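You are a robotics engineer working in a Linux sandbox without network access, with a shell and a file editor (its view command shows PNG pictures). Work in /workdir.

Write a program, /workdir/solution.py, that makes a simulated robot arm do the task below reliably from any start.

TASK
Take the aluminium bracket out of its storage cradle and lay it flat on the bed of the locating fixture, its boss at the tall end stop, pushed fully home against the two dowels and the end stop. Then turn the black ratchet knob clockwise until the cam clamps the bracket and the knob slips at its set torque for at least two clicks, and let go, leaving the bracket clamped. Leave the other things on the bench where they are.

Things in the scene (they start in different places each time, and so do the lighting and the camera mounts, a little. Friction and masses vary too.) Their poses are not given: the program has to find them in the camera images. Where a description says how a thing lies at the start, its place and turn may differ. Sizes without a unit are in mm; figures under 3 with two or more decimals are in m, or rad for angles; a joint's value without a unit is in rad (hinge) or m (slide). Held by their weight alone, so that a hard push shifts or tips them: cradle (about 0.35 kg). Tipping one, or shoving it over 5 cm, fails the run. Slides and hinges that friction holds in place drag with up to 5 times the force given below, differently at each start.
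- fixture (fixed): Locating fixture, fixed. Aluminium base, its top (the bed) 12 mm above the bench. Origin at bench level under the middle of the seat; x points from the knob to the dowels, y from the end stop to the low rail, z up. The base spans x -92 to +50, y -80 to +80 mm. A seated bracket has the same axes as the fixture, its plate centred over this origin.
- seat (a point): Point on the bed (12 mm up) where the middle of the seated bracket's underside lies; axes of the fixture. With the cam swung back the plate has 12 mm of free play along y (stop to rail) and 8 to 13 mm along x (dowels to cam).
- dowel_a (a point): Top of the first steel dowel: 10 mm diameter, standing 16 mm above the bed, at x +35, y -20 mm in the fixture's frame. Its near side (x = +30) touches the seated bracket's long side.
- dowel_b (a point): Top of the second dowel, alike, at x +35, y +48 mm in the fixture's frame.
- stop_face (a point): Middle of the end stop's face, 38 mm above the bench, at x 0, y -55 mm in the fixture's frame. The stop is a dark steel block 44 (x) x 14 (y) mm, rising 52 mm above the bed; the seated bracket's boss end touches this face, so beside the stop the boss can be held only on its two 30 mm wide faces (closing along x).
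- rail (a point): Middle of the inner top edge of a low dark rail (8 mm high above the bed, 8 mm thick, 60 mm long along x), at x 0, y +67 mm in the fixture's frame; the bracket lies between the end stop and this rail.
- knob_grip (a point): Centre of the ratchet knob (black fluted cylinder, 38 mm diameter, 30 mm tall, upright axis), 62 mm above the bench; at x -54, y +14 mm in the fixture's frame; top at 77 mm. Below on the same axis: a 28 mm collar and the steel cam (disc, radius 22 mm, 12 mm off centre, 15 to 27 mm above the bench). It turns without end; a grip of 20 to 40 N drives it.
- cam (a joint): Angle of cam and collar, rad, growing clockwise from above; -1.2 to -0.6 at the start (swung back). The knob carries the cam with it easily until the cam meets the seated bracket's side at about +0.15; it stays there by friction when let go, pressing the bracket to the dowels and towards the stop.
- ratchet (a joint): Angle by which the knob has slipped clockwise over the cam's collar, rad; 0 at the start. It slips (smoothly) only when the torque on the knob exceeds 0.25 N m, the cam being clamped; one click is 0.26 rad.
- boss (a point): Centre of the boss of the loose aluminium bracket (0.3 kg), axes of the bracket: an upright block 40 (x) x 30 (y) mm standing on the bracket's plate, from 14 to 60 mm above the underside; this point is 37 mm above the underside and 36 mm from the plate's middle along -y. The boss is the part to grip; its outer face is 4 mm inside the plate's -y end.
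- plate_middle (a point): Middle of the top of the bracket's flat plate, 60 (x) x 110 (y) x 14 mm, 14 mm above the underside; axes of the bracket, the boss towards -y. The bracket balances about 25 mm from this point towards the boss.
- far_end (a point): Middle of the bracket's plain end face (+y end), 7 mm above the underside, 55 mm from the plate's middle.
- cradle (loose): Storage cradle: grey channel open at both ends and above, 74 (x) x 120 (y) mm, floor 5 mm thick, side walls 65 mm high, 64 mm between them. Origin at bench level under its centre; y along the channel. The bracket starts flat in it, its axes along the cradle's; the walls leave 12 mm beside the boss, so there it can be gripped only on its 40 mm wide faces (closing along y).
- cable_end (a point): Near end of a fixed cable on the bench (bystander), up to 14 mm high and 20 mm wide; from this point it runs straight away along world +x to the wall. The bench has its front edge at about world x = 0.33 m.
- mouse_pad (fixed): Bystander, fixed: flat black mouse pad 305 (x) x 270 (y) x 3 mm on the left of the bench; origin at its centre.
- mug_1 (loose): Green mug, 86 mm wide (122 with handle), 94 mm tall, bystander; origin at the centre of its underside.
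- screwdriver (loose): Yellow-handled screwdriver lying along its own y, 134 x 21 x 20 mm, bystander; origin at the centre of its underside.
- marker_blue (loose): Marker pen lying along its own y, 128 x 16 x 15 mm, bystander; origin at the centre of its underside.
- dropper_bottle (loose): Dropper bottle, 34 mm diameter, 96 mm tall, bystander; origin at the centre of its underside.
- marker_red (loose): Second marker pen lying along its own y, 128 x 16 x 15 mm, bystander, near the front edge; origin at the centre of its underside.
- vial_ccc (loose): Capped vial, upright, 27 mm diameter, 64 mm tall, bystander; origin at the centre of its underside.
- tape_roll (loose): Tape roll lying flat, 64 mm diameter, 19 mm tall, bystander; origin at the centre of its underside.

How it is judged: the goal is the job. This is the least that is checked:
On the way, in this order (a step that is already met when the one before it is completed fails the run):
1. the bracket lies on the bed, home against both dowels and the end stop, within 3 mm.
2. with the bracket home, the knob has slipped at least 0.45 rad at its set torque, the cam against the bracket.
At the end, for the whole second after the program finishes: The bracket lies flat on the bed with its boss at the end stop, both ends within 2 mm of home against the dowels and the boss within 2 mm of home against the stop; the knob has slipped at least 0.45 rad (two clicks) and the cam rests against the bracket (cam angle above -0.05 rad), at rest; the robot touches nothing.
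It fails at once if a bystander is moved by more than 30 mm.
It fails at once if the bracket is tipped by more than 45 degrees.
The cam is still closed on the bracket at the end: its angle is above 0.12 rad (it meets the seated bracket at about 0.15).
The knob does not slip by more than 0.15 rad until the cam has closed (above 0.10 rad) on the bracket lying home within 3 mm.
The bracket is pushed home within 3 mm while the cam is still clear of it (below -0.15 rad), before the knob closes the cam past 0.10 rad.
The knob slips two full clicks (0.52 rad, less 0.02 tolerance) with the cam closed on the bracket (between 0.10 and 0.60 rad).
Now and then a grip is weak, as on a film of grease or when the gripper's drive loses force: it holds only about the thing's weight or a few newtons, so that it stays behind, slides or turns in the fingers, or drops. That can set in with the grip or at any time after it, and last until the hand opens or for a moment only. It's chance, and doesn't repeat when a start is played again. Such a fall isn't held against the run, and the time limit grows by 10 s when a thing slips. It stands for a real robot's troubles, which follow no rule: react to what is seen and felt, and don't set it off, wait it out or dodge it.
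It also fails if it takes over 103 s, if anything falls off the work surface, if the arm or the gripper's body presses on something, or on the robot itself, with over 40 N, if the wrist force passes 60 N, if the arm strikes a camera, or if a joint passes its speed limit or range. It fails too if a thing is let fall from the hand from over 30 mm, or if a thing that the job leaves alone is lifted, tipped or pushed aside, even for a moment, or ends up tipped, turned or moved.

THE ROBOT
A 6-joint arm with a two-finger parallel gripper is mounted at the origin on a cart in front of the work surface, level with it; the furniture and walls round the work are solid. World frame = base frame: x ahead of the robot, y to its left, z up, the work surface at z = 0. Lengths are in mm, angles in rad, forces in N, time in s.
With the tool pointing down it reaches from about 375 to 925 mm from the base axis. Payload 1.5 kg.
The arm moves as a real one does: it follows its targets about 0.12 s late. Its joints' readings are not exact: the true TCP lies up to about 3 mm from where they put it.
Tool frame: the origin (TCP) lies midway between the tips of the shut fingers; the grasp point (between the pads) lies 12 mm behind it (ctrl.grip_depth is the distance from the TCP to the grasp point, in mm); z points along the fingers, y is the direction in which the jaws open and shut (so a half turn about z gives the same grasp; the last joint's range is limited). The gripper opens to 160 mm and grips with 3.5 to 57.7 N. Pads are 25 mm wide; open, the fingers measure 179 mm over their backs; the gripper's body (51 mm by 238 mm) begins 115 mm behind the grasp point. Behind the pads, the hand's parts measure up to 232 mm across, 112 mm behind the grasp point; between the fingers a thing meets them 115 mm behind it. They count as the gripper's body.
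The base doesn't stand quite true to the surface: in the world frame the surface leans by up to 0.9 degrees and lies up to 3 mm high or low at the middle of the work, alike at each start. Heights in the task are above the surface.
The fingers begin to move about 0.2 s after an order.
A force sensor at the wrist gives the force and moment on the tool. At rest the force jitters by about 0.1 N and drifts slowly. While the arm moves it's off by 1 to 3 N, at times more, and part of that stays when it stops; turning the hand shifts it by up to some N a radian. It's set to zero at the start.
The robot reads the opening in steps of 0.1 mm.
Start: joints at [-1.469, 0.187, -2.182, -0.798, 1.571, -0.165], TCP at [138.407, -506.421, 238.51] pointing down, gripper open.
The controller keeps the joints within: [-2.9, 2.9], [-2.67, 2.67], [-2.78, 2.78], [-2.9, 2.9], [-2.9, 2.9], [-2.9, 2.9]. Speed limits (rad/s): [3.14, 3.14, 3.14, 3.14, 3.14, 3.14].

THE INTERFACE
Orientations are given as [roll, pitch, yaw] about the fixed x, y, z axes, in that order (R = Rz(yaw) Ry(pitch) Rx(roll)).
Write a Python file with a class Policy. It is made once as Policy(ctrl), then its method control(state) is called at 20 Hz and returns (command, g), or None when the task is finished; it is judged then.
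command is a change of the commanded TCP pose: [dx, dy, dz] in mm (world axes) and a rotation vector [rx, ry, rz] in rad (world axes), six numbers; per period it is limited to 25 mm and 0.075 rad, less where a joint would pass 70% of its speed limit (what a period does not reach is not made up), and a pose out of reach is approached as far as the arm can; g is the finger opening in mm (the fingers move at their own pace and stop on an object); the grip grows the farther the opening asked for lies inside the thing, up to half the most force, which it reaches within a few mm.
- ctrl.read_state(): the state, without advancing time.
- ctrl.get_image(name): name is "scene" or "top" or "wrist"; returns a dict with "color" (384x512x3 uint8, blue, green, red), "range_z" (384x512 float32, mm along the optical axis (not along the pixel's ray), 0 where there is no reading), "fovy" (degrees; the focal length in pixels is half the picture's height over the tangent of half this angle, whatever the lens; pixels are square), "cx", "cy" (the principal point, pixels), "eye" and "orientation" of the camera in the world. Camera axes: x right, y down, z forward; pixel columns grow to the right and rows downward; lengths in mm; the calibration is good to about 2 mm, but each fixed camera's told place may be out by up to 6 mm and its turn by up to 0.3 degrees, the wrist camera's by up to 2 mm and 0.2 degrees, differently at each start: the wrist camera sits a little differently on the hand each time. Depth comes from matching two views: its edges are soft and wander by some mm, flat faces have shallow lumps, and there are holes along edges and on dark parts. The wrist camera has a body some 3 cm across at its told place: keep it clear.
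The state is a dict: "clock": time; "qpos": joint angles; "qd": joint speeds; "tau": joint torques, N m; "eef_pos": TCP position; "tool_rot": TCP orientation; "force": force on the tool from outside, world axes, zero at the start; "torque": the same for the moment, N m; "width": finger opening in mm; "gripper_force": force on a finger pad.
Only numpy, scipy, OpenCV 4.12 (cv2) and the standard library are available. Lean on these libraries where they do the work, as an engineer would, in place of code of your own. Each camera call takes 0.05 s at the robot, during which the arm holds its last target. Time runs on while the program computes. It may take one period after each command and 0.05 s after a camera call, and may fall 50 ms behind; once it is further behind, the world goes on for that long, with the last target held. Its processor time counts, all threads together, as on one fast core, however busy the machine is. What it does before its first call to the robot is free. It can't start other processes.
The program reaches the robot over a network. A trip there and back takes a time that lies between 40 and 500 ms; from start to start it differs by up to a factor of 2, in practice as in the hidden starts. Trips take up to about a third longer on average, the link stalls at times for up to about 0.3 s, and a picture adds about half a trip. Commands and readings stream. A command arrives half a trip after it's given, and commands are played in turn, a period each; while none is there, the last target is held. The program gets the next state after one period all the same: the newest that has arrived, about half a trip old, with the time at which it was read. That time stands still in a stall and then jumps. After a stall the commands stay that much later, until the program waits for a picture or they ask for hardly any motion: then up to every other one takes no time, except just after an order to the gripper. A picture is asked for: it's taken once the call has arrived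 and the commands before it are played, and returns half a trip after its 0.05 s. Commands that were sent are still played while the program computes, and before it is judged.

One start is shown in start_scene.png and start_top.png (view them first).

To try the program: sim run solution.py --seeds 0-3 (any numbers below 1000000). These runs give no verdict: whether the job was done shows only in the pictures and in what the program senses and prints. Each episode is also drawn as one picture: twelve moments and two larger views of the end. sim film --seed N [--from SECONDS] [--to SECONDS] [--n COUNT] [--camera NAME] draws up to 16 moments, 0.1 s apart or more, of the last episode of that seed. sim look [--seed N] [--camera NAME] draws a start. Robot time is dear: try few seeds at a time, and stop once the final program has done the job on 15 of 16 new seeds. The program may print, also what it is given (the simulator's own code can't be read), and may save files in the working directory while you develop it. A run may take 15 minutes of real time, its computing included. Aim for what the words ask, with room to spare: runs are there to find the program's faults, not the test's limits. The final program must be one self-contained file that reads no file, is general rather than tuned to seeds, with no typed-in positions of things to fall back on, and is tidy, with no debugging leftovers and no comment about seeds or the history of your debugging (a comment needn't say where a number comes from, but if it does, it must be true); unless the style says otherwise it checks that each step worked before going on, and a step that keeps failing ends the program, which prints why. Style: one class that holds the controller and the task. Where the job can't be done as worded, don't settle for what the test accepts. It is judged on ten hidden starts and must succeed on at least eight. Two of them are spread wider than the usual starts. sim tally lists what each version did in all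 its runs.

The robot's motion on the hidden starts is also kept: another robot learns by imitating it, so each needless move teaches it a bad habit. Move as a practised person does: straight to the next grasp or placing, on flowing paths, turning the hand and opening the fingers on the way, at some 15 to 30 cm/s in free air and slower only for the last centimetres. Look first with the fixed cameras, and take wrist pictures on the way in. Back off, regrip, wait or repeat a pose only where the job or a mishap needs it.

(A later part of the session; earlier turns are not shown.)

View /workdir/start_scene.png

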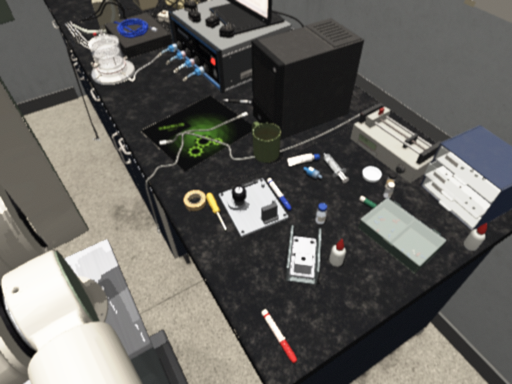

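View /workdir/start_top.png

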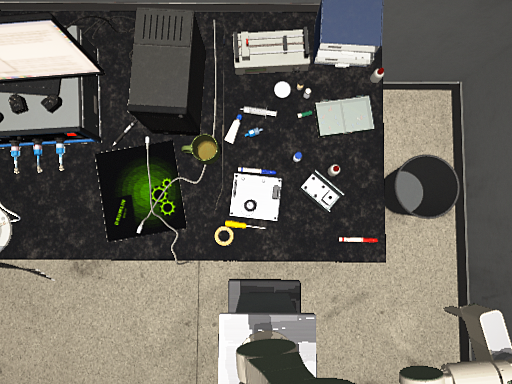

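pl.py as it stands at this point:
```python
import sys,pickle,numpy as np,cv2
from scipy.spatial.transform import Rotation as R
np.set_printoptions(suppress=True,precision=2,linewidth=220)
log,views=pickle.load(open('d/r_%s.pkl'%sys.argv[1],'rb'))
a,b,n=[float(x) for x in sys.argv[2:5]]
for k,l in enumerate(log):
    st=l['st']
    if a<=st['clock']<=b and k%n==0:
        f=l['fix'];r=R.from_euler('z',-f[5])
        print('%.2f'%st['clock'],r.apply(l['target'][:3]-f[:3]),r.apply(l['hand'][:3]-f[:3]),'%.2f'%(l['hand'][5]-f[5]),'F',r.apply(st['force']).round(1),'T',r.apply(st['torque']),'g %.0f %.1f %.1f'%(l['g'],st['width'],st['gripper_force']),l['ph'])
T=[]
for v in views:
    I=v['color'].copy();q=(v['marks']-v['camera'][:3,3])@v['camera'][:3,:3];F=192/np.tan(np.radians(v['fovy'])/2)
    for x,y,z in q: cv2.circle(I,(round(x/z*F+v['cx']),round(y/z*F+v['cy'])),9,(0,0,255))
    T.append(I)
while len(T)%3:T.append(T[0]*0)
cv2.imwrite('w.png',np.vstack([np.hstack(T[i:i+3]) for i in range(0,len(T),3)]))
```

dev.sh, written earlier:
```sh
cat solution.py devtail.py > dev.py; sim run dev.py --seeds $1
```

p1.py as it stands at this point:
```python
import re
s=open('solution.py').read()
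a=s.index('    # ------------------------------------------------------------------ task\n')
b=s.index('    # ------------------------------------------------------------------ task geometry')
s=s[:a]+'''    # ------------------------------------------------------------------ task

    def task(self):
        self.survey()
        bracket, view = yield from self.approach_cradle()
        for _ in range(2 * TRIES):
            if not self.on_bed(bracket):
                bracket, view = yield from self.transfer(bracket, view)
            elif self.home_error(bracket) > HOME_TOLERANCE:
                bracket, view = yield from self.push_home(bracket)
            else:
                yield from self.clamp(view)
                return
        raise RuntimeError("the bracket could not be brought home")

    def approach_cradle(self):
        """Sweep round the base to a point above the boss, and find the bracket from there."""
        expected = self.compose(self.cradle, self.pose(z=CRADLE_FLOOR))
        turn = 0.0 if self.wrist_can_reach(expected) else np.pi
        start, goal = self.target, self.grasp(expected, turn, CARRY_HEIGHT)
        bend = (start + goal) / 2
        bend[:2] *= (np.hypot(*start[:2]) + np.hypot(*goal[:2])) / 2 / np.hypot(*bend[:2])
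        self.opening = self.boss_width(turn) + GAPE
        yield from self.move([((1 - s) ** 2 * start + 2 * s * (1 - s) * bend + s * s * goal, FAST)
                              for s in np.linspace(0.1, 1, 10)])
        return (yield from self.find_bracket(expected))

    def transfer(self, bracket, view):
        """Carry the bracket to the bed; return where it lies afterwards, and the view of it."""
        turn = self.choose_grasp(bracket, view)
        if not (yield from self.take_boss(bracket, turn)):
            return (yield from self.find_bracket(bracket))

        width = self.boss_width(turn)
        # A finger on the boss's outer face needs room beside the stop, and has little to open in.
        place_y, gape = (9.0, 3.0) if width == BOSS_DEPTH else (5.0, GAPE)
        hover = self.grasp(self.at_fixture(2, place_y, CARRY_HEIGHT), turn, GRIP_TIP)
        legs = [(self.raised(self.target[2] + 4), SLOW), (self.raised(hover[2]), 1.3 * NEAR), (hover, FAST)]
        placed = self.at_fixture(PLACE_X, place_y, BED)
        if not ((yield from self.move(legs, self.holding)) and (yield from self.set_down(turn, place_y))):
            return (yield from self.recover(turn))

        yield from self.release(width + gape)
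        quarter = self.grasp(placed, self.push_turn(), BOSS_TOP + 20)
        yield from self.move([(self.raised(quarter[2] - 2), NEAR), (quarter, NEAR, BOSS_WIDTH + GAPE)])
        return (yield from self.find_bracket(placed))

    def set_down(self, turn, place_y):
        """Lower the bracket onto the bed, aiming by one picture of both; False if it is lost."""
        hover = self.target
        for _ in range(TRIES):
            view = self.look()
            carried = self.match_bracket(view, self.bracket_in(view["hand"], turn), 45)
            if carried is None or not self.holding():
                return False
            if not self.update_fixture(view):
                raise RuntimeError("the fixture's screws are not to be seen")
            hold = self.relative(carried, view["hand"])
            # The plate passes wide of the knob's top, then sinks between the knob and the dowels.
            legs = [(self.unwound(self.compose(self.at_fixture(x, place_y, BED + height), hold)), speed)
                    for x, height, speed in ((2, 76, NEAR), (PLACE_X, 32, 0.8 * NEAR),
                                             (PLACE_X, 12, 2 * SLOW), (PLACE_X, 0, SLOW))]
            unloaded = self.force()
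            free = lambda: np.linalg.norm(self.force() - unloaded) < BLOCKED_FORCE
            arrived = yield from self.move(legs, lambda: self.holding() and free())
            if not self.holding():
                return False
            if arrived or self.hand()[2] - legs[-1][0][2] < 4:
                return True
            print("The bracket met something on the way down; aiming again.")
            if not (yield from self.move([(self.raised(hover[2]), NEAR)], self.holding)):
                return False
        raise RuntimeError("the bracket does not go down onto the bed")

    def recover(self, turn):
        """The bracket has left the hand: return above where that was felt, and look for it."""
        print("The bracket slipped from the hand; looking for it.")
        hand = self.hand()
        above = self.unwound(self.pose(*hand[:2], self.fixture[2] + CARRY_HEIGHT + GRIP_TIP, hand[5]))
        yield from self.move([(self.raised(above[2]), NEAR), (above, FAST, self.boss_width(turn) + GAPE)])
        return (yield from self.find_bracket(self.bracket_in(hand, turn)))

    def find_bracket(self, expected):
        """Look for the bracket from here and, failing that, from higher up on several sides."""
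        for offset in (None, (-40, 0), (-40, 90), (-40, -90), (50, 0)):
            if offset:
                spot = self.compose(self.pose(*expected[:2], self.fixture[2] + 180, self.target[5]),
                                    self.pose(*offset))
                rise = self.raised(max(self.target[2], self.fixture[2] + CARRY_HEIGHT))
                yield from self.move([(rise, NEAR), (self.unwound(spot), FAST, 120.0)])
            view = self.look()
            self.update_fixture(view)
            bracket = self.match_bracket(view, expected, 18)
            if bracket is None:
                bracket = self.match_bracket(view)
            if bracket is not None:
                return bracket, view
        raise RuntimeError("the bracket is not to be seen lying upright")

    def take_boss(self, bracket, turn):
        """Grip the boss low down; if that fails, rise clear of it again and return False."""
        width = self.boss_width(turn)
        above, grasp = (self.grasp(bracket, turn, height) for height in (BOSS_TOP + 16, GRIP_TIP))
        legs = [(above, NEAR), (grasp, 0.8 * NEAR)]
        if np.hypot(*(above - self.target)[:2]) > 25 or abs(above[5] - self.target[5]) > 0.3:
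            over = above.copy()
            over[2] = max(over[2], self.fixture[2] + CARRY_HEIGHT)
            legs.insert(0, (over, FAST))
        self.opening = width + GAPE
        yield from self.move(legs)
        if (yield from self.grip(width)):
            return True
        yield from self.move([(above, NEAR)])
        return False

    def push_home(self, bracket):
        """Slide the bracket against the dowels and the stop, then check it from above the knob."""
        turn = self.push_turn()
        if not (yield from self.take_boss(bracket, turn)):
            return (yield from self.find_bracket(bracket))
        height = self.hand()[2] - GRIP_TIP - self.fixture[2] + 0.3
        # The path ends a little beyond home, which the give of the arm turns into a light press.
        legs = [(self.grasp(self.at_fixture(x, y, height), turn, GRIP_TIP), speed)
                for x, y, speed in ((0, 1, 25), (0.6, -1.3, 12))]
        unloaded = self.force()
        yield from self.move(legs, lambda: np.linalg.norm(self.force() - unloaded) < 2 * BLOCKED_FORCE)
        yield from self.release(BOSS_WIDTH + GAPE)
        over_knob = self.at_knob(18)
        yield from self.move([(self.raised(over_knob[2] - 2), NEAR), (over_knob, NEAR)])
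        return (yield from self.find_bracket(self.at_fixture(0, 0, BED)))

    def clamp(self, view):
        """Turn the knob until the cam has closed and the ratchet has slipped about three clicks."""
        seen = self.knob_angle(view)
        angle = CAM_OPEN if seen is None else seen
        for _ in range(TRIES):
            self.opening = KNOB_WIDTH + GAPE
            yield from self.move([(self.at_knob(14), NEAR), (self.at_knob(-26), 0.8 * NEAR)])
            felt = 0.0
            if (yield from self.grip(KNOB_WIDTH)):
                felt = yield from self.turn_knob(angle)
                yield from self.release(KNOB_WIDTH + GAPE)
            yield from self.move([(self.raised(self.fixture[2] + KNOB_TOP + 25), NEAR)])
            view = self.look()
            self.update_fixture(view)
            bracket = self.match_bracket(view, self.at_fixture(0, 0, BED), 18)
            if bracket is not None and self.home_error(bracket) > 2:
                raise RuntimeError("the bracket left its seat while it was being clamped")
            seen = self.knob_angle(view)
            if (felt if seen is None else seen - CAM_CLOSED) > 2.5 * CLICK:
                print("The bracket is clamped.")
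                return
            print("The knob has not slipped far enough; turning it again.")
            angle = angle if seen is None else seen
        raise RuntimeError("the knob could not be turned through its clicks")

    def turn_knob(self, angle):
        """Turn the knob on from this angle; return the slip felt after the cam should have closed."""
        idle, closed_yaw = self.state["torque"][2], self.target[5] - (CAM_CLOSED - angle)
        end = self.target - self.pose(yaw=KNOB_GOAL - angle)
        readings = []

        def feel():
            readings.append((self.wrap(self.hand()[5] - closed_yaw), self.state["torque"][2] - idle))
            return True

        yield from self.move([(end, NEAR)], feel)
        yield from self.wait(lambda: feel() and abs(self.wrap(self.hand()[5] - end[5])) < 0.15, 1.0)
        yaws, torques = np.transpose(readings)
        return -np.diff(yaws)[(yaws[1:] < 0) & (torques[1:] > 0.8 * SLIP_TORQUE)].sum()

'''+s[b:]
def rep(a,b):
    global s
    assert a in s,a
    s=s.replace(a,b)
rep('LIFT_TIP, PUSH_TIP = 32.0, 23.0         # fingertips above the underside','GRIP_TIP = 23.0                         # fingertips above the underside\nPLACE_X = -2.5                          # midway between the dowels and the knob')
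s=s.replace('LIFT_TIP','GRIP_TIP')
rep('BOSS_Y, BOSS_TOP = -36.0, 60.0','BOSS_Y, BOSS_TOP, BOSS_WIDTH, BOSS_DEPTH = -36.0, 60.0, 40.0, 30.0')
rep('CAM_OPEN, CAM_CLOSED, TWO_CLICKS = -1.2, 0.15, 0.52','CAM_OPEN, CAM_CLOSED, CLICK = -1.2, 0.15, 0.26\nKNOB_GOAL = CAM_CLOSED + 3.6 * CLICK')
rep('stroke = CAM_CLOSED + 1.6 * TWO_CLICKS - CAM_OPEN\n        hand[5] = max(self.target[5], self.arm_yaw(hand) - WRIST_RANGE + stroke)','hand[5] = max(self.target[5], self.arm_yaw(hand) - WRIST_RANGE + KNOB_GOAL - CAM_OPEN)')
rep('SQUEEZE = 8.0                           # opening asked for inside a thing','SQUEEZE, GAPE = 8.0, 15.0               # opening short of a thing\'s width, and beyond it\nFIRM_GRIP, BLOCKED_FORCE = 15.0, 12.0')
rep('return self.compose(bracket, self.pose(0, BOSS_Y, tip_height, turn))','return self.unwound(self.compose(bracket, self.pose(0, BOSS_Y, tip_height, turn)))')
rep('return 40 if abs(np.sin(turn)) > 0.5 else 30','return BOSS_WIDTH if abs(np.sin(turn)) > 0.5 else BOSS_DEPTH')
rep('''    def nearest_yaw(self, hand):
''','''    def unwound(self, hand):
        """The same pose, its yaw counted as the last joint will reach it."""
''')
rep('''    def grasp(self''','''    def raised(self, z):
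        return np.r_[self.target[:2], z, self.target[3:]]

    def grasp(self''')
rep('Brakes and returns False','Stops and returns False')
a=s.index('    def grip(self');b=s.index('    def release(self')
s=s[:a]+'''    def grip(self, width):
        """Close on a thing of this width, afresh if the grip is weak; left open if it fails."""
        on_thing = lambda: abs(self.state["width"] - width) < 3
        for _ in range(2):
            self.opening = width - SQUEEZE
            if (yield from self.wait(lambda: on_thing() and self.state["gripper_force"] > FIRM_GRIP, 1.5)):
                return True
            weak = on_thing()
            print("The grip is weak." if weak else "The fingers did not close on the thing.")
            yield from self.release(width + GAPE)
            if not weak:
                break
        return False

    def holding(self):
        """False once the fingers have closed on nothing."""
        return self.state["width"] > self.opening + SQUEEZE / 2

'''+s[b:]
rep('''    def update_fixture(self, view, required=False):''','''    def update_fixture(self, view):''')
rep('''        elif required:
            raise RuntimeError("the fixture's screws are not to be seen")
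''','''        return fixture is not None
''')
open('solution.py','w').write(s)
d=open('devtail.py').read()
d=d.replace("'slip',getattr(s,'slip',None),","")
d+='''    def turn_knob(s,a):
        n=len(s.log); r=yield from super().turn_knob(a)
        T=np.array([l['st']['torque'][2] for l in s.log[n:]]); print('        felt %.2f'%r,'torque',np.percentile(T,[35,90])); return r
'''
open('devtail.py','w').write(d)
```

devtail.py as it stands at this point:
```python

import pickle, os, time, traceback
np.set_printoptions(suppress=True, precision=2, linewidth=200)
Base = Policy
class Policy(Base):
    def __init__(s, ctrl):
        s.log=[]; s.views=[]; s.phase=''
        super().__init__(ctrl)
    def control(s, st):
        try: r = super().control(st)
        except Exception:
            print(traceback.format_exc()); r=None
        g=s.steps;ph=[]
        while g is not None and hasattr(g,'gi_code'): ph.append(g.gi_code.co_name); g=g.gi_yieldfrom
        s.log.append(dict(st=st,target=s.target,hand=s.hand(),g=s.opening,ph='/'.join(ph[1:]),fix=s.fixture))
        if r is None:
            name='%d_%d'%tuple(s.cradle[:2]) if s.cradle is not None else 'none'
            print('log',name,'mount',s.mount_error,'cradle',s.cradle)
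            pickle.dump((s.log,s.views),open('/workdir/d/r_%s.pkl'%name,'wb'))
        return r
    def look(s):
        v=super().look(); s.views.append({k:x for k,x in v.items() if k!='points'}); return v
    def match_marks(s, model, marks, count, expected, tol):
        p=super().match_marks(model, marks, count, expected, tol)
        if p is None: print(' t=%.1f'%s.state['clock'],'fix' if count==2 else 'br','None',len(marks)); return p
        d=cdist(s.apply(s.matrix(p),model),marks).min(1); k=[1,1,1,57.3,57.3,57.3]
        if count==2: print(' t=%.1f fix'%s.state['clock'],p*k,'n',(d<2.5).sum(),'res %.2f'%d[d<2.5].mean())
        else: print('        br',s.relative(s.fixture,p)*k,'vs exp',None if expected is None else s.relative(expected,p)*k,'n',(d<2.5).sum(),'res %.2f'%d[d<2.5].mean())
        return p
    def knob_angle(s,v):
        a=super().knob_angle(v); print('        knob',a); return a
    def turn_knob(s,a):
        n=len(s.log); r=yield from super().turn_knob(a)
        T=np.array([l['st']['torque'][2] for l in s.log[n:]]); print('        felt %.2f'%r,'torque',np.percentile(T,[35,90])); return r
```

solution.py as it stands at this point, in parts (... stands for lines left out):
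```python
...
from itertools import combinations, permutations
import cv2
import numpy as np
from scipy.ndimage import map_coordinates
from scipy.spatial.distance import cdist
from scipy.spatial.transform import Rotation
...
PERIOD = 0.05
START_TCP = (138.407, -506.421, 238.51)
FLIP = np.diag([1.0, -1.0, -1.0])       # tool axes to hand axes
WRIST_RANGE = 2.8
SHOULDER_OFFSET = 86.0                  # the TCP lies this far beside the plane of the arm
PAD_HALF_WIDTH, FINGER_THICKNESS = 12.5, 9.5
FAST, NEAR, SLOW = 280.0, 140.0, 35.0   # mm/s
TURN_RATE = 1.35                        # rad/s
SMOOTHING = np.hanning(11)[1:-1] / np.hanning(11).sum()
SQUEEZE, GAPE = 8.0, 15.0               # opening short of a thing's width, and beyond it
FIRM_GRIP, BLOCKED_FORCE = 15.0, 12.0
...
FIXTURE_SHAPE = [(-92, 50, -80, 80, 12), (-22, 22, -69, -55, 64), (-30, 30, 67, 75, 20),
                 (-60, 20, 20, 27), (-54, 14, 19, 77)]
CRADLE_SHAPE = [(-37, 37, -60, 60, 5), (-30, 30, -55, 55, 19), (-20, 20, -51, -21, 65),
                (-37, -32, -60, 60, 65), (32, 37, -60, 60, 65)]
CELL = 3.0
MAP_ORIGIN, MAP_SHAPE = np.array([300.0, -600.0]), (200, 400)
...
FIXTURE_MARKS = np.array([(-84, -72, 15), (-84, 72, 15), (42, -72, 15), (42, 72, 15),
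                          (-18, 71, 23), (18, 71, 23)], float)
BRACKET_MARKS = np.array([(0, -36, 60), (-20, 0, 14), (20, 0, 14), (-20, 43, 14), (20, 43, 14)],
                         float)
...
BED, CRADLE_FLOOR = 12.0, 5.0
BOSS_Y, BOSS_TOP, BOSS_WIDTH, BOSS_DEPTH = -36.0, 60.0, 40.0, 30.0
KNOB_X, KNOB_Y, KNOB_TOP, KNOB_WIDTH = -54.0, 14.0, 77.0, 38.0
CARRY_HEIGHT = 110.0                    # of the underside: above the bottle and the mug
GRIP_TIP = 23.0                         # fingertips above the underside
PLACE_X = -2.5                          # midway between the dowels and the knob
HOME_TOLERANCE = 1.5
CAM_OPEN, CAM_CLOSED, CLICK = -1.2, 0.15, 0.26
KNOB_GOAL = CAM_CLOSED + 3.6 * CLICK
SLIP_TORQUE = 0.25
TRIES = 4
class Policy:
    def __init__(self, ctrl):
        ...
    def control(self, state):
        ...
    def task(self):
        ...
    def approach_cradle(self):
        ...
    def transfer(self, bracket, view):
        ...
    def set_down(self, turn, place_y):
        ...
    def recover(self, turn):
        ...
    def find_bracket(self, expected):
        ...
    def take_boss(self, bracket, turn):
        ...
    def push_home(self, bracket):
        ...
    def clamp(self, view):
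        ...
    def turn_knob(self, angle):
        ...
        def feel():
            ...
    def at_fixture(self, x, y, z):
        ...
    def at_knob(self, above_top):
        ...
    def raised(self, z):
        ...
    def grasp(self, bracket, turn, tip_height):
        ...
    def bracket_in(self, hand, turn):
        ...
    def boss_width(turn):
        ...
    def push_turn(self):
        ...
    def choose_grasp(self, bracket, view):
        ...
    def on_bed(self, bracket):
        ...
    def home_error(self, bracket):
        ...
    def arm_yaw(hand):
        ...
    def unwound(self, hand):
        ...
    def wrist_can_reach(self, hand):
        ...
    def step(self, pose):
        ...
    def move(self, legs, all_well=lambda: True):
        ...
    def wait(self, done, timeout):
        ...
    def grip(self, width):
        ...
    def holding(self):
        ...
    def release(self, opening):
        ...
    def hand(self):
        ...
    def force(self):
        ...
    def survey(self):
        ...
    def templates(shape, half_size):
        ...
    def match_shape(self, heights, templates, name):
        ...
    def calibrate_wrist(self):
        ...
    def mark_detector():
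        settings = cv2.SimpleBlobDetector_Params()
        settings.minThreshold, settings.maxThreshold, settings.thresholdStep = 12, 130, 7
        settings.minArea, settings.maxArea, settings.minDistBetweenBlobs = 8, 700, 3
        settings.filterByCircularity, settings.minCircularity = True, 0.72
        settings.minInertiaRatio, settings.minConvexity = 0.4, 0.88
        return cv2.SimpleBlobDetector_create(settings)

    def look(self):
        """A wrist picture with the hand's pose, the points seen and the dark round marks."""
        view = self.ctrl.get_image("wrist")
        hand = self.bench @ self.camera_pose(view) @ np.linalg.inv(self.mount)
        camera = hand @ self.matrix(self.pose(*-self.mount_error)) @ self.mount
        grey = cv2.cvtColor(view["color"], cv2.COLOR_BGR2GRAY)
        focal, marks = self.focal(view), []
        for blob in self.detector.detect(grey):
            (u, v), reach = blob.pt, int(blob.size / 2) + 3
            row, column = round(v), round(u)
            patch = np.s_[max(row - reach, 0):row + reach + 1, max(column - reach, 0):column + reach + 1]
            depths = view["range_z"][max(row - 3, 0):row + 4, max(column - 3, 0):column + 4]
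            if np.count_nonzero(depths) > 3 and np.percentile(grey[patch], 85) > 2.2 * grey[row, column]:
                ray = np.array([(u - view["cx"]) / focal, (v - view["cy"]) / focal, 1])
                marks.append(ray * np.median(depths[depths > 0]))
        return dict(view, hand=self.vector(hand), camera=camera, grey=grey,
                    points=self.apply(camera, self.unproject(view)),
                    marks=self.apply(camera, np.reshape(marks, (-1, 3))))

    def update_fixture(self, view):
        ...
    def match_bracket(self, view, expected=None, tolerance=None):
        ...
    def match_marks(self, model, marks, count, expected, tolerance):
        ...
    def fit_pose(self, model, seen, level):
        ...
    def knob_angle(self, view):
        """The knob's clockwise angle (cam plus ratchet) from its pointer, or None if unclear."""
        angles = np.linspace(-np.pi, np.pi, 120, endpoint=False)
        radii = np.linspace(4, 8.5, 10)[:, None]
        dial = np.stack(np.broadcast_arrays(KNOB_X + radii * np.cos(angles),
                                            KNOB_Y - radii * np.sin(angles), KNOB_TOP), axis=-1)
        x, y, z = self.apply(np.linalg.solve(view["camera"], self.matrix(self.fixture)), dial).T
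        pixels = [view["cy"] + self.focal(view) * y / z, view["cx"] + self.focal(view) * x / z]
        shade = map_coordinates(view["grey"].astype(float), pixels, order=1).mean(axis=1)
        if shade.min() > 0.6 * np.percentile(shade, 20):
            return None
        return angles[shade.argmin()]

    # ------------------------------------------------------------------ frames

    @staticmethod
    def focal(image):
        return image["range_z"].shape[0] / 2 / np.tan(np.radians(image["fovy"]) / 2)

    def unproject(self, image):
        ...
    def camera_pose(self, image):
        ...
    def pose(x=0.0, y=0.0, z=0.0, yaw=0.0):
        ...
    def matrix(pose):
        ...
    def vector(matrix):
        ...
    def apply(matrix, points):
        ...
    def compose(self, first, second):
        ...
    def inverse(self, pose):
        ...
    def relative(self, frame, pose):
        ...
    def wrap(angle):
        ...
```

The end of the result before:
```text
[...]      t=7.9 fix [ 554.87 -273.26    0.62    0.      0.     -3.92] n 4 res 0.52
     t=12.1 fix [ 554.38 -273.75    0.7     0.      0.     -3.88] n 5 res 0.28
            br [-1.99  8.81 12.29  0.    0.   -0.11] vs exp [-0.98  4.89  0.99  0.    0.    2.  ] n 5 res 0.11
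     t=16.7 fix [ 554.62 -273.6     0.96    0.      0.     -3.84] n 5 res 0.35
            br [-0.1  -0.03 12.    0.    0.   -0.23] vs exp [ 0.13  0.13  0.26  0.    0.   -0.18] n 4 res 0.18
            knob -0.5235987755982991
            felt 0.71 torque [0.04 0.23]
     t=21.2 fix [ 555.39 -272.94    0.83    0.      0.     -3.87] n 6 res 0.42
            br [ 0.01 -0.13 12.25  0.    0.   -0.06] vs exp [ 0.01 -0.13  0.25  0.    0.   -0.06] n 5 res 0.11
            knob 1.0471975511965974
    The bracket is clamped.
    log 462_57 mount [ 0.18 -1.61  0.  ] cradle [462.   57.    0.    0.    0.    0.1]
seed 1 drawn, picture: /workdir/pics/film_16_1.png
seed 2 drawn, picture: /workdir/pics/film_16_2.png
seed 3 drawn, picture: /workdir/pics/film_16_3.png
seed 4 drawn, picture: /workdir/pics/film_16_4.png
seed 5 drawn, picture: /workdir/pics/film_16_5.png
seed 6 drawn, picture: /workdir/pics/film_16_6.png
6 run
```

```bash
cd /workdir; python3 pl.py 594_33 4.5 8 2;  python3 pl.py 609_-156 0 0 2
```

View /workdir/w.png

```text
4.51 [-70.97 272.11  69.28] [-64.77 275.27 106.8 ] -0.57 F [-0.4  0.3  1.7] T [ 0.02 -0.02 -0.  ] g 45 45.0 0.0 transfer/take_boss/move
4.62 [-71.11 272.03  57.95] [-67.96 273.95  94.95] -0.55 F [ 0.3 -0.1  1.1] T [0.03 0.02 0.01] g 45 45.0 0.0 transfer/take_boss/move
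4.71 [-71.11 272.03  46.8 ] [-69.7  272.8   83.26] -0.54 F [ 0.3 -0.5  0.5] T [-0.    0.05 -0.01] g 45 45.0 0.0 transfer/take_boss/move
4.73 [-71.11 272.03  36.81] [-70.22 272.57  79.92] -0.54 F [0.6 0.  0.6] T [-0.02  0.03  0.01] g 45 45.0 0.0 transfer/take_boss/move
4.91 [-71.11 272.03  30.24] [-71.27 271.95  58.96] -0.53 F [ 0.2 -0.2 -0.2] T [ 0.    0.   -0.01] g 45 45.0 0.0 transfer/take_boss/move
5.00 [-71.11 272.03  27.72] [-73.73 271.38  50.04] -0.53 F [-1.1 -0.3 -3.6] T [-0.04  0.12 -0.01] g 45 45.0 0.0 transfer/take_boss/move
5.12 [-71.11 272.03  27.39] [-69.11 272.23  49.02] -0.53 F [ 1.  -0.1  2.3] T [ 0.03 -0.07  0.  ] g 45 45.0 0.0 transfer/take_boss/move
5.22 [-71.11 272.03  27.39] [-70.93 271.79  38.31] -0.53 F [-0.1 -0.1 -1.2] T [-0.    0.04  0.01] g 22 45.0 0.0 transfer/take_boss/grip/wait
5.28 [-71.11 272.03  27.39] [-72.22 271.56  31.89] -0.53 F [-0.2  0.1 -0.9] T [-0.    0.03 -0.01] g 22 45.0 0.0 transfer/take_boss/grip/wait
5.39 [-71.11 272.03  27.39] [-72.15 271.58  27.24] -0.53 F [-0.4  0.3 -0.7] T [ 0.02  0.04 -0.  ] g 22 45.0 0.0 transfer/take_boss/grip/wait
5.51 [-71.11 272.03  27.39] [-70.95 271.63  27.42] -0.53 F [-0.4 -0.2  0.2] T [-0.01  0.02 -0.01] g 22 45.0 0.0 transfer/take_boss/grip/wait
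5.60 [-71.11 272.03  27.39] [-70.83 271.67  27.48] -0.53 F [-0.1  0.2 -0.2] T [ 0.01  0.02 -0.01] g 22 42.7 0.0 transfer/take_boss/grip/wait
5.72 [-71.11 272.03  27.43] [-70.76 271.62  27.53] -0.53 F [ 0.1 -0.1  0.1] T [-0.06 -0.    0.  ] g 22 29.8 28.8 transfer/move
5.81 [-71.11 272.03  28.06] [-70.76 271.62  27.53] -0.53 F [ 0.1 -0.   0.4] T [-0.06  0.04  0.  ] g 22 29.8 28.8 transfer/move
5.91 [-71.11 272.03  31.65] [-70.76 271.62  27.53] -0.53 F [ 0.4 -0.2 -0.1] T [-0.12 -0.02 -0.03] g 22 29.8 28.8 transfer/move
6.02 [-71.11 272.03  41.16] [-70.79 271.67  27.53] -0.53 F [ 0.1 -0.6  0.1] T [-0.16  0.   -0.02] g 22 29.8 28.8 transfer/move
6.11 [-71.11 272.03  56.42] [-70.92 271.85  27.54] -0.53 F [ 0.4 -0.2 -1.7] T [-0.13 -0.05  0.01] g 22 29.8 28.8 transfer/move
6.21 [-71.11 272.03  74.29] [-72.   272.14  28.02] -0.53 F [ 0.1  0.2 -4.6] T [-0.01  0.07 -0.  ] g 22 29.8 28.8 transfer/move
6.31 [-71.11 272.03  92.49] [-72.69 271.99  32.96] -0.53 F [ 0.1  0.1 -5.3] T [-0.06  0.06  0.01] g 22 29.8 28.8 transfer/move
6.42 [-70.88 271.11 110.08] [-72.45 272.21  46.09] -0.53 F [-0.1  0.1 -4.9] T [-0.05  0.02  0.  ] g 22 29.8 28.8 transfer/move
6.49 [-69.29 264.61 123.93] [-72.02 272.38  58.68] -0.53 F [ 0.4  0.  -3.9] T [-0.03  0.04  0.01] g 22 29.8 28.8 transfer/move
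6.62 [-65.27 248.17 131.12] [-71.67 272.67  81.91] -0.53 F [ 0.5 -0.8 -4. ] T [-0.02 -0.03 -0.  ] g 22 29.8 28.8 transfer/move
6.70 [-59.28 223.65 132.92] [-72.64 272.79  96.76] -0.53 F [ 0.2  0.6 -4.4] T [-0.04  0.1  -0.01] g 22 29.8 28.8 transfer/move
6.82 [-52.66 196.57 133.  ] [-71.68 270.73 116.74] -0.52 F [ 0.6  2.2 -2.3] T [ 0.13  0.09 -0.01] g 22 29.8 28.8 transfer/move
6.88 [-46.01 169.37 133.  ] [-69.75 265.43 125.7 ] -0.51 F [ 0.3  2.  -1.7] T [0.19 0.09 0.  ] g 22 29.8 28.8 transfer/move
6.98 [-39.36 142.18 133.  ] [-65.46 248.9  133.03] -0.47 F [ 0.4  1.5 -1.9] T [0.15 0.08 0.01] g 22 29.8 28.8 transfer/move
7.11 [-32.71 114.98 133.  ] [-58.8  217.48 134.13] -0.42 F [ 0.5  1.  -3.2] T [-0.    0.07 -0.01] g 22 29.8 28.8 transfer/move
7.21 [-26.06  87.78 133.  ] [-52.2  190.14 134.23] -0.38 F [ 0.7  0.6 -3.1] T [-0.02  0.02 -0.  ] g 22 29.8 28.8 transfer/move
7.31 [-19.41  60.58 133.  ] [-45.62 162.77 134.01] -0.33 F [ 0.1  0.1 -3.3] T [-0.04  0.04  0.01] g 22 29.8 28.8 transfer/move
7.40 [-12.76  33.38 133.  ] [-39.55 137.88 133.88] -0.29 F [-0.3  0.2 -3.7] T [-0.05  0.03 -0.  ] g 22 29.8 28.8 transfer/move
7.49 [ -6.34   7.11 133.  ] [-33.43 113.02 133.8 ] -0.24 F [ 0.5  0.4 -3.4] T [-0.05  0.04  0.  ] g 22 29.8 28.8 transfer/move
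7.62 [ -1.29 -13.53 133.  ] [-24.95  79.15 133.81] -0.18 F [ 0.3 -0.3 -1.9] T [-0.01  0.04  0.01] g 22 29.9 26.2 transfer/move
7.71 [  1.32 -24.23 133.  ] [-19.2   54.38 133.37] -0.14 F [-0.2  0.  -4.3] T [-0.04  0.03  0.01] g 22 29.8 28.8 transfer/move
7.81 [  1.97 -26.89 133.  ] [-12.41  27.36 133.41] -0.09 F [-0.6 -0.7 -3.2] T [-0.07  0.01 -0.01] g 22 29.8 28.8 transfer/move
7.92 [  1.79 -27.27 132.94] [ -5.83   0.11 133.43] -0.06 F [ 0.2 -1.5 -3.5] T [-0.21 -0.02  0.  ] g 22 29.8 28.8 transfer/set_down/move
0.00 [-460.05 -420.6   247.36] [-459.64 -414.86  242.56] -1.51 F [0. 0. 0.] T [0.01 0.01 0.  ] g 45 160.0 0.0 approach_cradle/move
```

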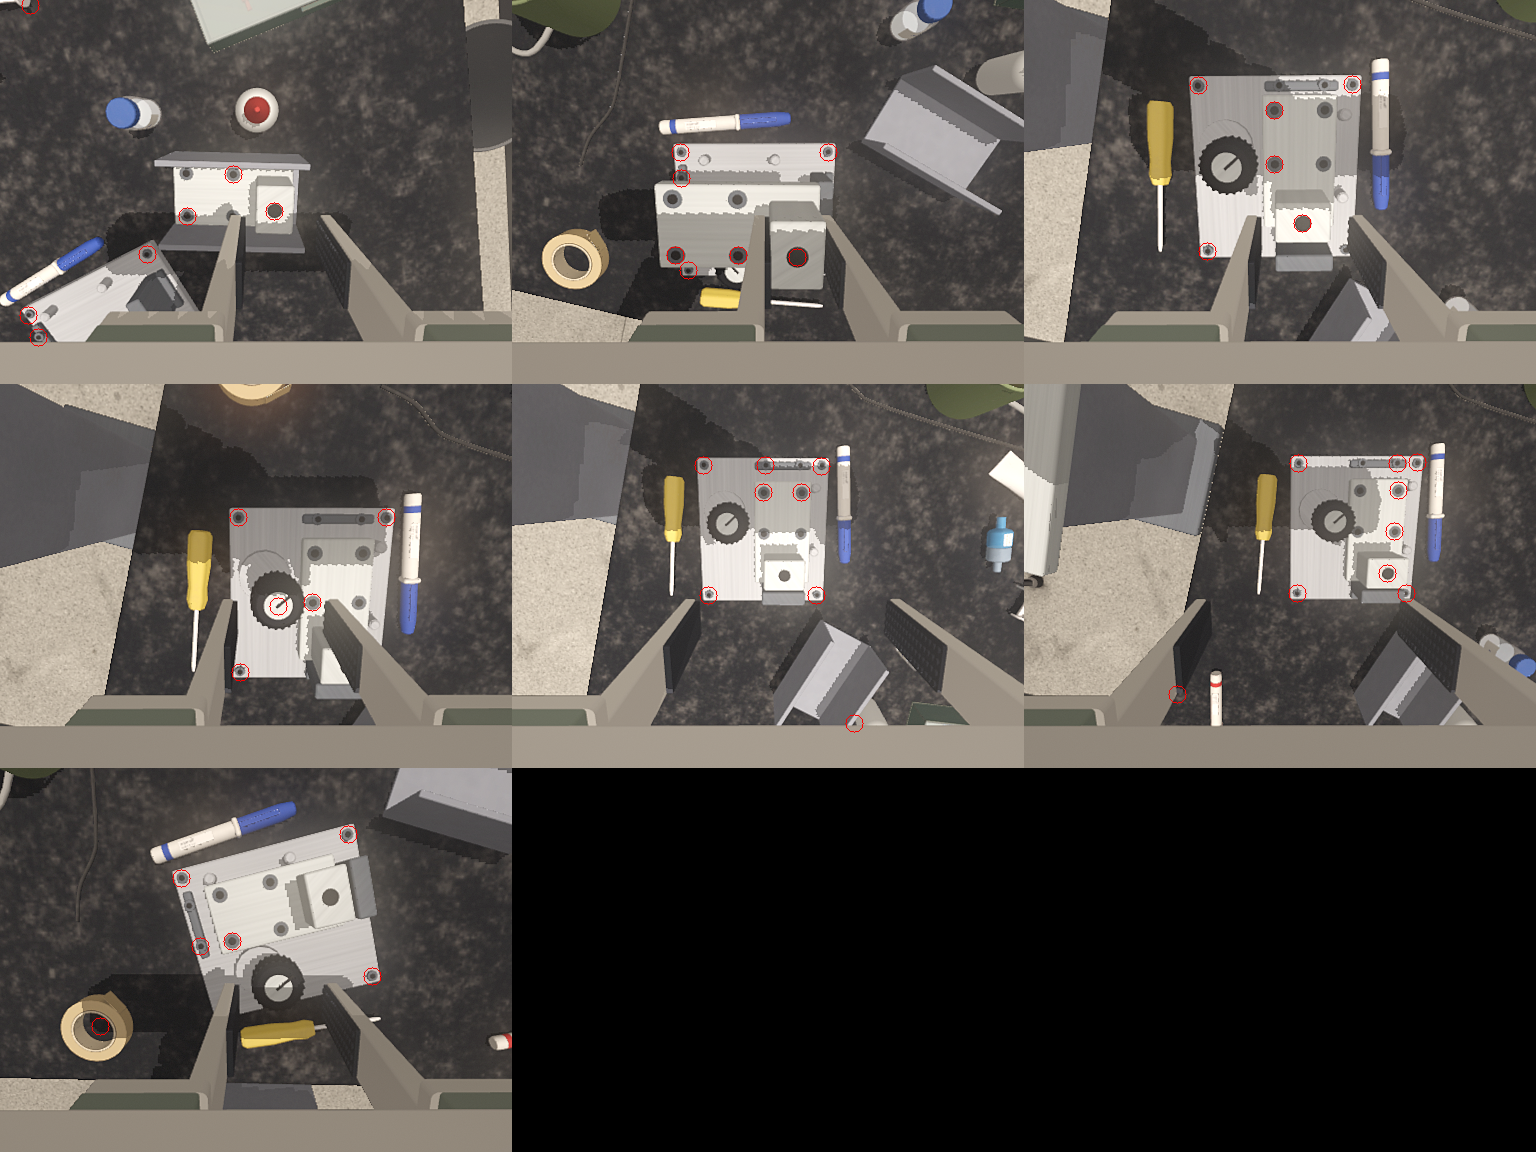

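```bash
cd /workdir; cat > off.py <<'E'
import sys,glob,pickle,time,numpy as np,cv2,types
from scipy.spatial.distance import cdist
np.set_printoptions(suppress=True,precision=2,linewidth=200)
def load(subs):
    s=open('solution.py').read()
    for a,b in subs:
        assert a in s,a
        s=s.replace(a,b)
    m=types.ModuleType('m');exec(s,m.__dict__);return m
def ev(m,verbose=False):
    P=m.Policy(None);out=[];nm=[];T=[];RES=[]
    for f in sorted(glob.glob('d/r_*')):
        log,views=pickle.load(open(f,'rb'));row=[];P.fixture=log[-1]['fix']
        for v in views:
            P.bench=np.eye(4);P.mount=np.eye(4);P.ctrl=types.SimpleNamespace(get_image=lambda n:v)
            t=time.process_time();w=P.look();T.append(time.process_time()-t)
            mk=P.apply(v['camera']@np.linalg.inv(w['camera']),w['marks']);nm.append(len(mk))
            fx=P.match_marks(m.FIXTURE_MARKS,mk,2,P.fixture,18)
            br=P.match_marks(m.BRACKET_MARKS,mk,3,P.at_fixture(0,0,12),18)
            if br is None: br=P.match_marks(m.BRACKET_MARKS,mk,3,None,None)
            n=[]
            for p,M in((fx,m.FIXTURE_MARKS),(br,m.BRACKET_MARKS)):
                if p is None:n.append(0);continue
                d=cdist(P.apply(P.matrix(p),M),mk).min(1);n.append((d<2.5).sum());RES+=list(d[d<2.5])
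            row.append('%d/%d'%tuple(n))
            if verbose and v is views[-1]:row.append(str(P.relative(fx,br)))
        print(f,*row)
    print('marks',np.mean(nm),max(nm),'t',np.mean(T),'res',np.mean(RES),np.percentile(RES,95))
if __name__=='__main__':
  ev(load([]))
  ev(load([('> 2.2 * grey[row, column]','> 1.25 * grey[row, column] + 25'),('12, 130, 7','12, 190, 7')]),1)
E
python3 off.py
```

```text
d/r_462_57.pkl 0/5 4/5 5/5 5/4 6/5
d/r_525_-267.pkl 0/4 3/4 5/5 5/4 5/5
d/r_579_-294.pkl 0/5 4/5 5/5 5/4 6/5
d/r_594_33.pkl 2/4 4/5 5/5 5/4 5/5
d/r_609_-156.pkl 3/3 4/3 3/3 3/0 5/0 5/3 4/0
d/r_609_-99.pkl 4/5 3/5 3/4 5/4 5/5
d/r_618_0.pkl 0/4 3/5 5/5 5/4 5/5
marks 9.45945945945946 15 t 0.021804237540540547 res 0.30507520906727 0.7433022695944002
d/r_462_57.pkl 0/5 4/5 5/5 5/4 6/5 [ 0.05 -0.13 12.27  0.    0.   -0.  ]
d/r_525_-267.pkl 0/4 3/5 5/5 5/4 5/5 [ 0.07 -0.24 12.37  0.    0.   -0.  ]
d/r_579_-294.pkl 0/5 4/5 5/5 5/4 6/5 [-0.03 -0.08 12.28  0.    0.   -0.  ]
d/r_594_33.pkl 2/4 4/5 5/5 5/4 5/5 [-0.04  0.19 12.54  0.    0.   -0.  ]
d/r_609_-156.pkl 3/4 4/5 5/5 5/4 6/5 6/4 5/5 [ 0.14  0.02 12.14  0.    0.   -0.  ]
d/r_609_-99.pkl 4/5 4/5 5/5 5/4 5/5 [ 0.08 -0.04 12.53  0.    0.   -0.  ]
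d/r_618_0.pkl 0/4 3/5 5/5 5/4 5/5 [-0.01  0.49 12.34  0.    0.   -0.  ]
marks 10.81081081081081 15 t 0.02947079594594596 res 0.3175078218325279 0.7644238826626201
```

```bash
cd /workdir; sed -i 's/> 2.2 \* grey\[row, column\]/> 1.25 * grey[row, column] + 25/; s/12, 130, 7/12, 190, 7/' solution.py; python3 pl.py 594_33 7.4 7.8 1; cat > kn.py <<'E'
from off import *
from scipy.ndimage import map_coordinates
m=load([]);P=m.Policy(None);T=[]
for f in sorted(glob.glob('d/r_*')):
    log,views=pickle.load(open(f,'rb'));o=[]
    for v in views[-2:]:
        P.fixture=log[-1]['fix'];P.update_fixture(v)
        def samp(x,y):
            d=np.stack(np.broadcast_arrays(-54+x,14+y,77.),-1);q=P.apply(np.linalg.solve(v['camera'],P.matrix(P.fixture)),d);F=P.focal(v)
            return map_coordinates(v['grey'].astype(float),[v['cy']+F*q[...,1]/q[...,2],v['cx']+F*q[...,0]/q[...,2]],order=1)
        a=np.linspace(-np.pi,np.pi,180,endpoint=False)[:,None,None];s=np.linspace(-1.5,1.5,13)[:,None];r=np.linspace(1,9,16)
        S=samp(r*np.cos(a)+s*np.sin(a),-r*np.sin(a)+s*np.cos(a)).mean(-1);i,j=np.unravel_index(S.argmin(),S.shape)
        o.append((P.knob_angle(v),a.ravel()[i],s.ravel()[j],S.min()/np.percentile(S.min(1),20)))
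        g=np.linspace(-15,15,200);I=samp(g[None],-g[:,None]).astype('u1');cv2.circle(I,(100,100),3,255);T.append(I)
    y=[l['hand'][5] for l in log if 'clamp' in l['ph']]
    print(np.array(o,float).ravel(),'hand %.2f old %.2f new %.2f'%(y[0]-y[-1],o[1][0]-o[0][0],o[1][1]-o[0][1]))
cv2.imwrite('w.png',np.vstack([np.hstack(T[0::2][:9]),np.hstack(T[1::2][:9])]))
E
python3 kn.py
```

View /workdir/w.png

```text
7.40 [-12.76  33.38 133.  ] [-39.55 137.88 133.88] -0.29 F [-0.3  0.2 -3.7] T [-0.05  0.03 -0.  ] g 22 29.8 28.8 transfer/move
7.47 [ -9.47  19.93 133.  ] [-35.1  119.79 133.82] -0.25 F [ 0.4  0.1 -3.5] T [-0.04  0.04 -0.01] g 22 29.8 28.8 transfer/move
7.49 [ -6.34   7.11 133.  ] [-33.43 113.02 133.8 ] -0.24 F [ 0.5  0.4 -3.4] T [-0.05  0.04  0.  ] g 22 29.8 28.8 transfer/move
7.56 [ -3.55  -4.29 133.  ] [-28.99  94.96 133.73] -0.21 F [ 0.7  0.4 -3.3] T [-0.04  0.04  0.  ] g 22 29.8 28.8 transfer/move
7.62 [ -1.29 -13.53 133.  ] [-24.95  79.15 133.81] -0.18 F [ 0.3 -0.3 -1.9] T [-0.01  0.04  0.01] g 22 29.9 26.2 transfer/move
7.65 [  0.33 -20.17 133.  ] [-22.8   70.09 133.72] -0.17 F [-0.2 -0.4 -4.2] T [-0.05  0.08  0.02] g 22 29.8 28.9 transfer/move
7.71 [  1.32 -24.23 133.  ] [-19.2   54.38 133.37] -0.14 F [-0.2  0.  -4.3] T [-0.04  0.03  0.01] g 22 29.8 28.8 transfer/move
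7.76 [  1.81 -26.21 133.  ] [-15.79  40.84 133.39] -0.11 F [-1.1  0.1 -4.1] T [-0.04  0.02 -0.01] g 22 29.8 28.8 transfer/move
[-0.52 -0.59 -0.5   0.16  1.05  0.98 -0.5   0.19] hand 1.61 old 1.57 new 1.57
[-0.73 -0.84 -0.5   0.25  0.94  0.91 -0.25  0.24] hand 1.82 old 1.68 new 1.75
[-0.58 -0.63 -0.5   0.18  1.05  0.94 -0.5   0.11] hand 1.66 old 1.62 new 1.57
[-0.79 -0.8   0.    0.2   0.99  1.01  0.    0.21] hand 1.87 old 1.78 new 1.82
[-0.73 -0.7   0.    0.55  1.1   1.08  0.    0.48] hand 1.82 old 1.83 new 1.78
[-0.68 -0.73 -0.25  0.36  0.99  0.98 -0.25  0.24] hand 1.77 old 1.68 new 1.71
[-1.15 -1.15 -0.25  0.23  0.89  0.91  0.    0.21] hand 2.13 old 2.04 new 2.06
```

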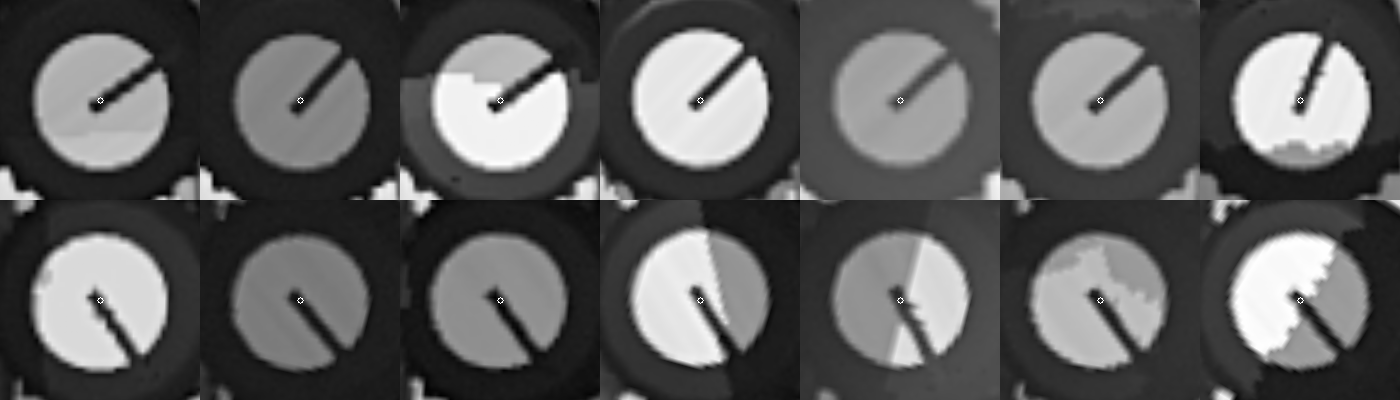

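```bash
cd /workdir; cat > p2.py <<'E'
s=open('solution.py').read()
a=s.index('        angles = np.linspace(-np.pi, np.pi, 120');b=s.index('    # ------------------------------------------------------------------ frames')
s=s[:a]+'''        angles = np.linspace(-np.pi, np.pi, 180, endpoint=False)
        angle, aside, along = np.meshgrid(angles, np.linspace(-1.5, 1.5, 13), np.linspace(1, 9, 16))
        lines = complex(KNOB_X, KNOB_Y) + (along + 1j * aside) * np.exp(-1j * angle)
        points = np.stack([lines.real, lines.imag, np.full(lines.shape, KNOB_TOP)], axis=-1)
        x, y, z = self.apply(np.linalg.solve(view["camera"], self.matrix(self.fixture)), points).T
        pixels = [view["cy"] + self.focal(view) * y / z, view["cx"] + self.focal(view) * x / z]
        shade = map_coordinates(view["grey"].astype(float), pixels, order=1).mean(axis=0).min(axis=1)
        return angles[shade.argmin()] if shade.min() < 0.75 * np.percentile(shade, 20) else None

'''+s[b:]
open('solution.py','w').write(s)
d=open('devtail.py').read()
d=d.replace("            pickle.dump","            print('weak',[(round(l['st']['clock'],2),round(l['st']['width'],1),round(l['st']['gripper_force'],1)) for l in s.log if l['g'] in(22,32,30) and 'grip/' not in l['ph'] and l['st']['gripper_force']<27][:12])\n            pickle.dump")
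d=d.replace("if count==2: print(' t=%.1f fix'%s.state['clock'],p*k,'n',(d<2.5).sum(),'res %.2f'%d[d<2.5].mean())","if count==2: pass")
d=d.replace("else: print('        br',s.relative(s.fixture,p)*k,'vs exp',None if expected is None else s.relative(expected,p)*k,'n',(d<2.5).sum(),'res %.2f'%d[d<2.5].mean())","else: print(' t=%.1f br'%s.state['clock'],s.relative(s.fixture,p)*k,'n',(d<2.5).sum(),s.relative(expected,p)[:3] if tol==45 else '')")
d=d.replace("print('        knob',a)","print('        knob',a and round(a,2))")
open('devtail.py','w').write(d)
E
python3 p2.py; sh dev.sh 7-14 | grep -v -e drawn -e 'fix None'
```

```text
seed 7: ran (21.47 s, 0.32 s of it while the program computed)
  peaks (forces smoothed over 0.04 s; joint_speed as a share of its limit): {'wrist_N': 4.54, 'joint_speed': 0.43}
  printed:
     t=2.7 br [-133.47 -241.53    7.31    0.      0.     27.97] n 5 
     t=6.7 br [ -1.44   8.85 109.92   0.     0.     0.56] n 5 [-0.14  0.24 -0.26]
     t=10.9 br [-2.02  8.55 12.25  0.    0.    0.02] n 5 
     t=15.3 br [-0.13  0.27 12.13  0.    0.   -0.01] n 3 
            knob -0.94
            felt 0.88 torque [0.16 0.44]
     t=19.9 br [ 0.45  0.07 12.2   0.    0.    0.05] n 5 
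            knob 1.12
    The bracket is clamped.
    log 471_-228 mount [ 0.36 -0.44  0.  ] cradle [ 471.   -228.      0.      0.      0.      0.42]
    weak [(4.64, 29.8, 23.3), (12.65, 39.9, 24.1)]
seed 8: ran (22.24 s, 0.33 s of it while the program computed)
  peaks (forces smoothed over 0.04 s; joint_speed as a share of its limit): {'wrist_N': 9.56, 'joint_speed': 0.43}
  printed:
     t=3.4 br [  9.88 204.67   5.05   0.     0.   -26.82] n 4 
     t=7.1 br [  0.49  12.93 109.52   0.     0.    -0.58] n 5 [-0.12  0.29 -0.07]
     t=11.3 br [-2.39  8.23 12.25  0.    0.    0.06] n 5 
     t=15.7 br [ 0.08  0.16 12.12  0.    0.    0.17] n 4 
            knob -1.08
            felt 0.79 torque [0.1  0.28]
     t=20.5 br [ 0.07  0.07 12.15  0.    0.   -0.03] n 5 
            knob 1.08
    The bracket is clamped.
    log 561_-39 mount [-0.11 -0.24  0.  ] cradle [561.   -39.     0.     0.     0.    -0.31]
    weak [(5.33, 29.8, 22.6)]
seed 9: ran (24.67 s, 0.32 s of it while the program computed)
  peaks (forces smoothed over 0.04 s; joint_speed as a share of its limit): {'wrist_N': 10.45, 'joint_speed': 0.43}
  printed:
     t=2.9 br [ -62.7  -298.62    6.01    0.      0.      0.86] n 4 
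    The bracket slipped from the hand; looking for it.
     t=6.1 br None 8
     t=6.1 br [ -63.41 -297.55    5.84    0.      0.      0.73] n 5 
     t=10.2 br [  0.31   9.06 110.54   0.     0.     0.43] n 5 [-1.08  0.54 -0.17]
     t=14.3 br [-0.92  8.04 12.28  0.    0.   -0.13] n 5 
     t=18.6 br [ 0.08 -0.15 12.3   0.    0.    0.12] n 4 
            knob -0.73
            felt 0.86 torque [0.11 0.28]
     t=23.1 br [ 0.21 -0.13 12.46  0.    0.   -0.05] n 5 
            knob 1.12
    The bracket is clamped.
    log 609_-312 mount [ 0.26 -1.85  0.  ] cradle [ 609.   -312.      0.      0.      0.      0.21]
    weak [(4.92, 29.9, 11.9), (4.96, 29.9, 10.3), (5.03, 29.9, 9.8), (5.08, 29.9, 9.8), (5.12, 29.9, 9.8), (5.17, 29.9, 9.8), (5.21, 29.9, 9.8), (5.28, 29.9, 9.8), (5.31, 29.9, 9.8), (5.38, 29.9, 9.8), (5.42, 29.4, 9.3), (5.47, 25.1, 0.0)]
seed 10: ran (21.86 s, 0.33 s of it while the program computed)
  peaks (forces smoothed over 0.04 s; joint_speed as a share of its limit): {'wrist_N': 7.86, 'joint_speed': 0.43}
  printed:
     t=3.4 br [-83.46 239.01   4.96   0.     0.    40.11] n 4 
     t=7.4 br [ -1.07  12.15 109.     0.     0.     0.44] n 5 [-0.63  0.49 -0.46]
     t=11.7 br [-1.95  8.77 12.42  0.    0.   -0.02] n 5 
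     t=15.9 br [-0.04  0.08 12.56  0.    0.    0.06] n 4 
            knob -0.73
            felt 0.83 torque [0.18 0.95]
     t=20.3 br [ 0.   -0.03 12.36  0.    0.    0.02] n 5 
            knob 0.98
    The bracket is clamped.
    log 570_-21 mount [-0.68  0.37  0.  ] cradle [570.   -21.     0.     0.     0.     0.42]
    weak []
seed 11: ran (22.77 s, 0.33 s of it while the program computed)
  peaks (forces smoothed over 0.04 s; joint_speed as a share of its limit): {'wrist_N': 8.06, 'joint_speed': 0.43}
  printed:
     t=3.3 br [-70.32 182.15   5.15   0.     0.   -34.86] n 5 
     t=7.2 br [ -2.13  12.29 109.35   0.     0.    -0.46] n 5 [-0.62  0.22 -0.34]
     t=11.6 br [-2.39  8.08 12.38  0.    0.   -0.08] n 5 
     t=16.0 br [-0.31  0.16 12.24  0.    0.   -0.02] n 4 
            knob -1.05
            felt 0.83 torque [0.08 1.02]
     t=21.1 br [ 0.25  0.11 12.42  0.    0.    0.02] n 5 
            knob 1.01
    The bracket is clamped.
    log 474_-3 mount [-1.21 -1.48  0.  ] cradle [474.    -3.     0.     0.     0.    -0.84]
    weak []
seed 12: ran (22.27 s, 0.33 s of it while the program computed)
  peaks (forces smoothed over 0.04 s; joint_speed as a share of its limit): {'wrist_N': 5.79, 'joint_speed': 0.43}
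  printed:
     t=3.1 br [ 113.67 -169.97    5.5     0.      0.    -12.73] n 5 
     t=7.0 br [  2.22   8.85 110.99   0.     0.    -0.03] n 5 [-0.82  0.45 -0.26]
     t=11.3 br [-1.59  9.02 12.14  0.    0.    0.02] n 5 
     t=15.8 br [-0.06  0.18 12.07  0.    0.    0.08] n 4 
            knob -1.05
            felt 0.81 torque [0.2  0.84]
     t=20.6 br [ 0.27 -0.08 12.48  0.    0.   -0.02] n 5 
            knob 1.08
    The bracket is clamped.
    log 603_-228 mount [ 0.83 -0.72  0.  ] cradle [ 603.   -228.      0.      0.      0.     -0.42]
    weak [(5.17, 29.8, 22.2)]
seed 13: ran (21.27 s, 0.33 s of it while the program computed)
  peaks (forces smoothed over 0.04 s; joint_speed as a share of its limit): {'wrist_N': 8.58, 'joint_speed': 0.43}
  printed:
     t=2.7 br [  11.28 -249.27    6.47    0.      0.    -35.44] n 4 
     t=6.5 br [  0.1    9.29 109.58   0.     0.     0.05] n 5 [-0.63  0.35 -0.46]
     t=10.6 br [-1.78  8.42 12.18  0.    0.    0.03] n 5 
     t=14.9 br [ 0.17  0.06 11.97  0.    0.   -0.01] n 4 
            knob -0.94
            felt 0.93 torque [0.18 0.95]
     t=19.7 br [ 0.01  0.03 12.3   0.    0.   -0.07] n 5 
            knob 1.05
    The bracket is clamped.
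    log 549_-294 mount [ 0.25 -2.02  0.  ] cradle [ 549.   -294.      0.      0.      0.     -0.73]
    weak []
seed 14: ran (23.12 s, 0.33 s of it while the program computed)
  peaks (forces smoothed over 0.04 s; joint_speed as a share of its limit): {'wrist_N': 5.36, 'joint_speed': 0.43}
  printed:
     t=3.4 br [  56.93 -246.23    5.37    0.      0.     32.04] n 3 
     t=7.4 br [  3.46   7.86 112.39   0.     0.     0.26] n 5 [ 0.15  0.68 -0.37]
     t=11.8 br [-1.81  8.89 12.19  0.    0.    0.27] n 5 
     t=16.1 br [-0.09  0.08 12.24  0.    0.   -0.04] n 4 
            knob -0.77
            felt 0.79 torque [0.13 0.44]
     t=21.3 br [ 0.09 -0.04 12.17  0.    0.   -0.32] n 5 
            knob 1.08
    The bracket is clamped.
    log 624_-210 mount [-0.39 -1.38  0.  ] cradle [ 624.   -210.      0.      0.      0.      0.73]
    weak [(13.51, 39.9, 21.9)]
8 run
```

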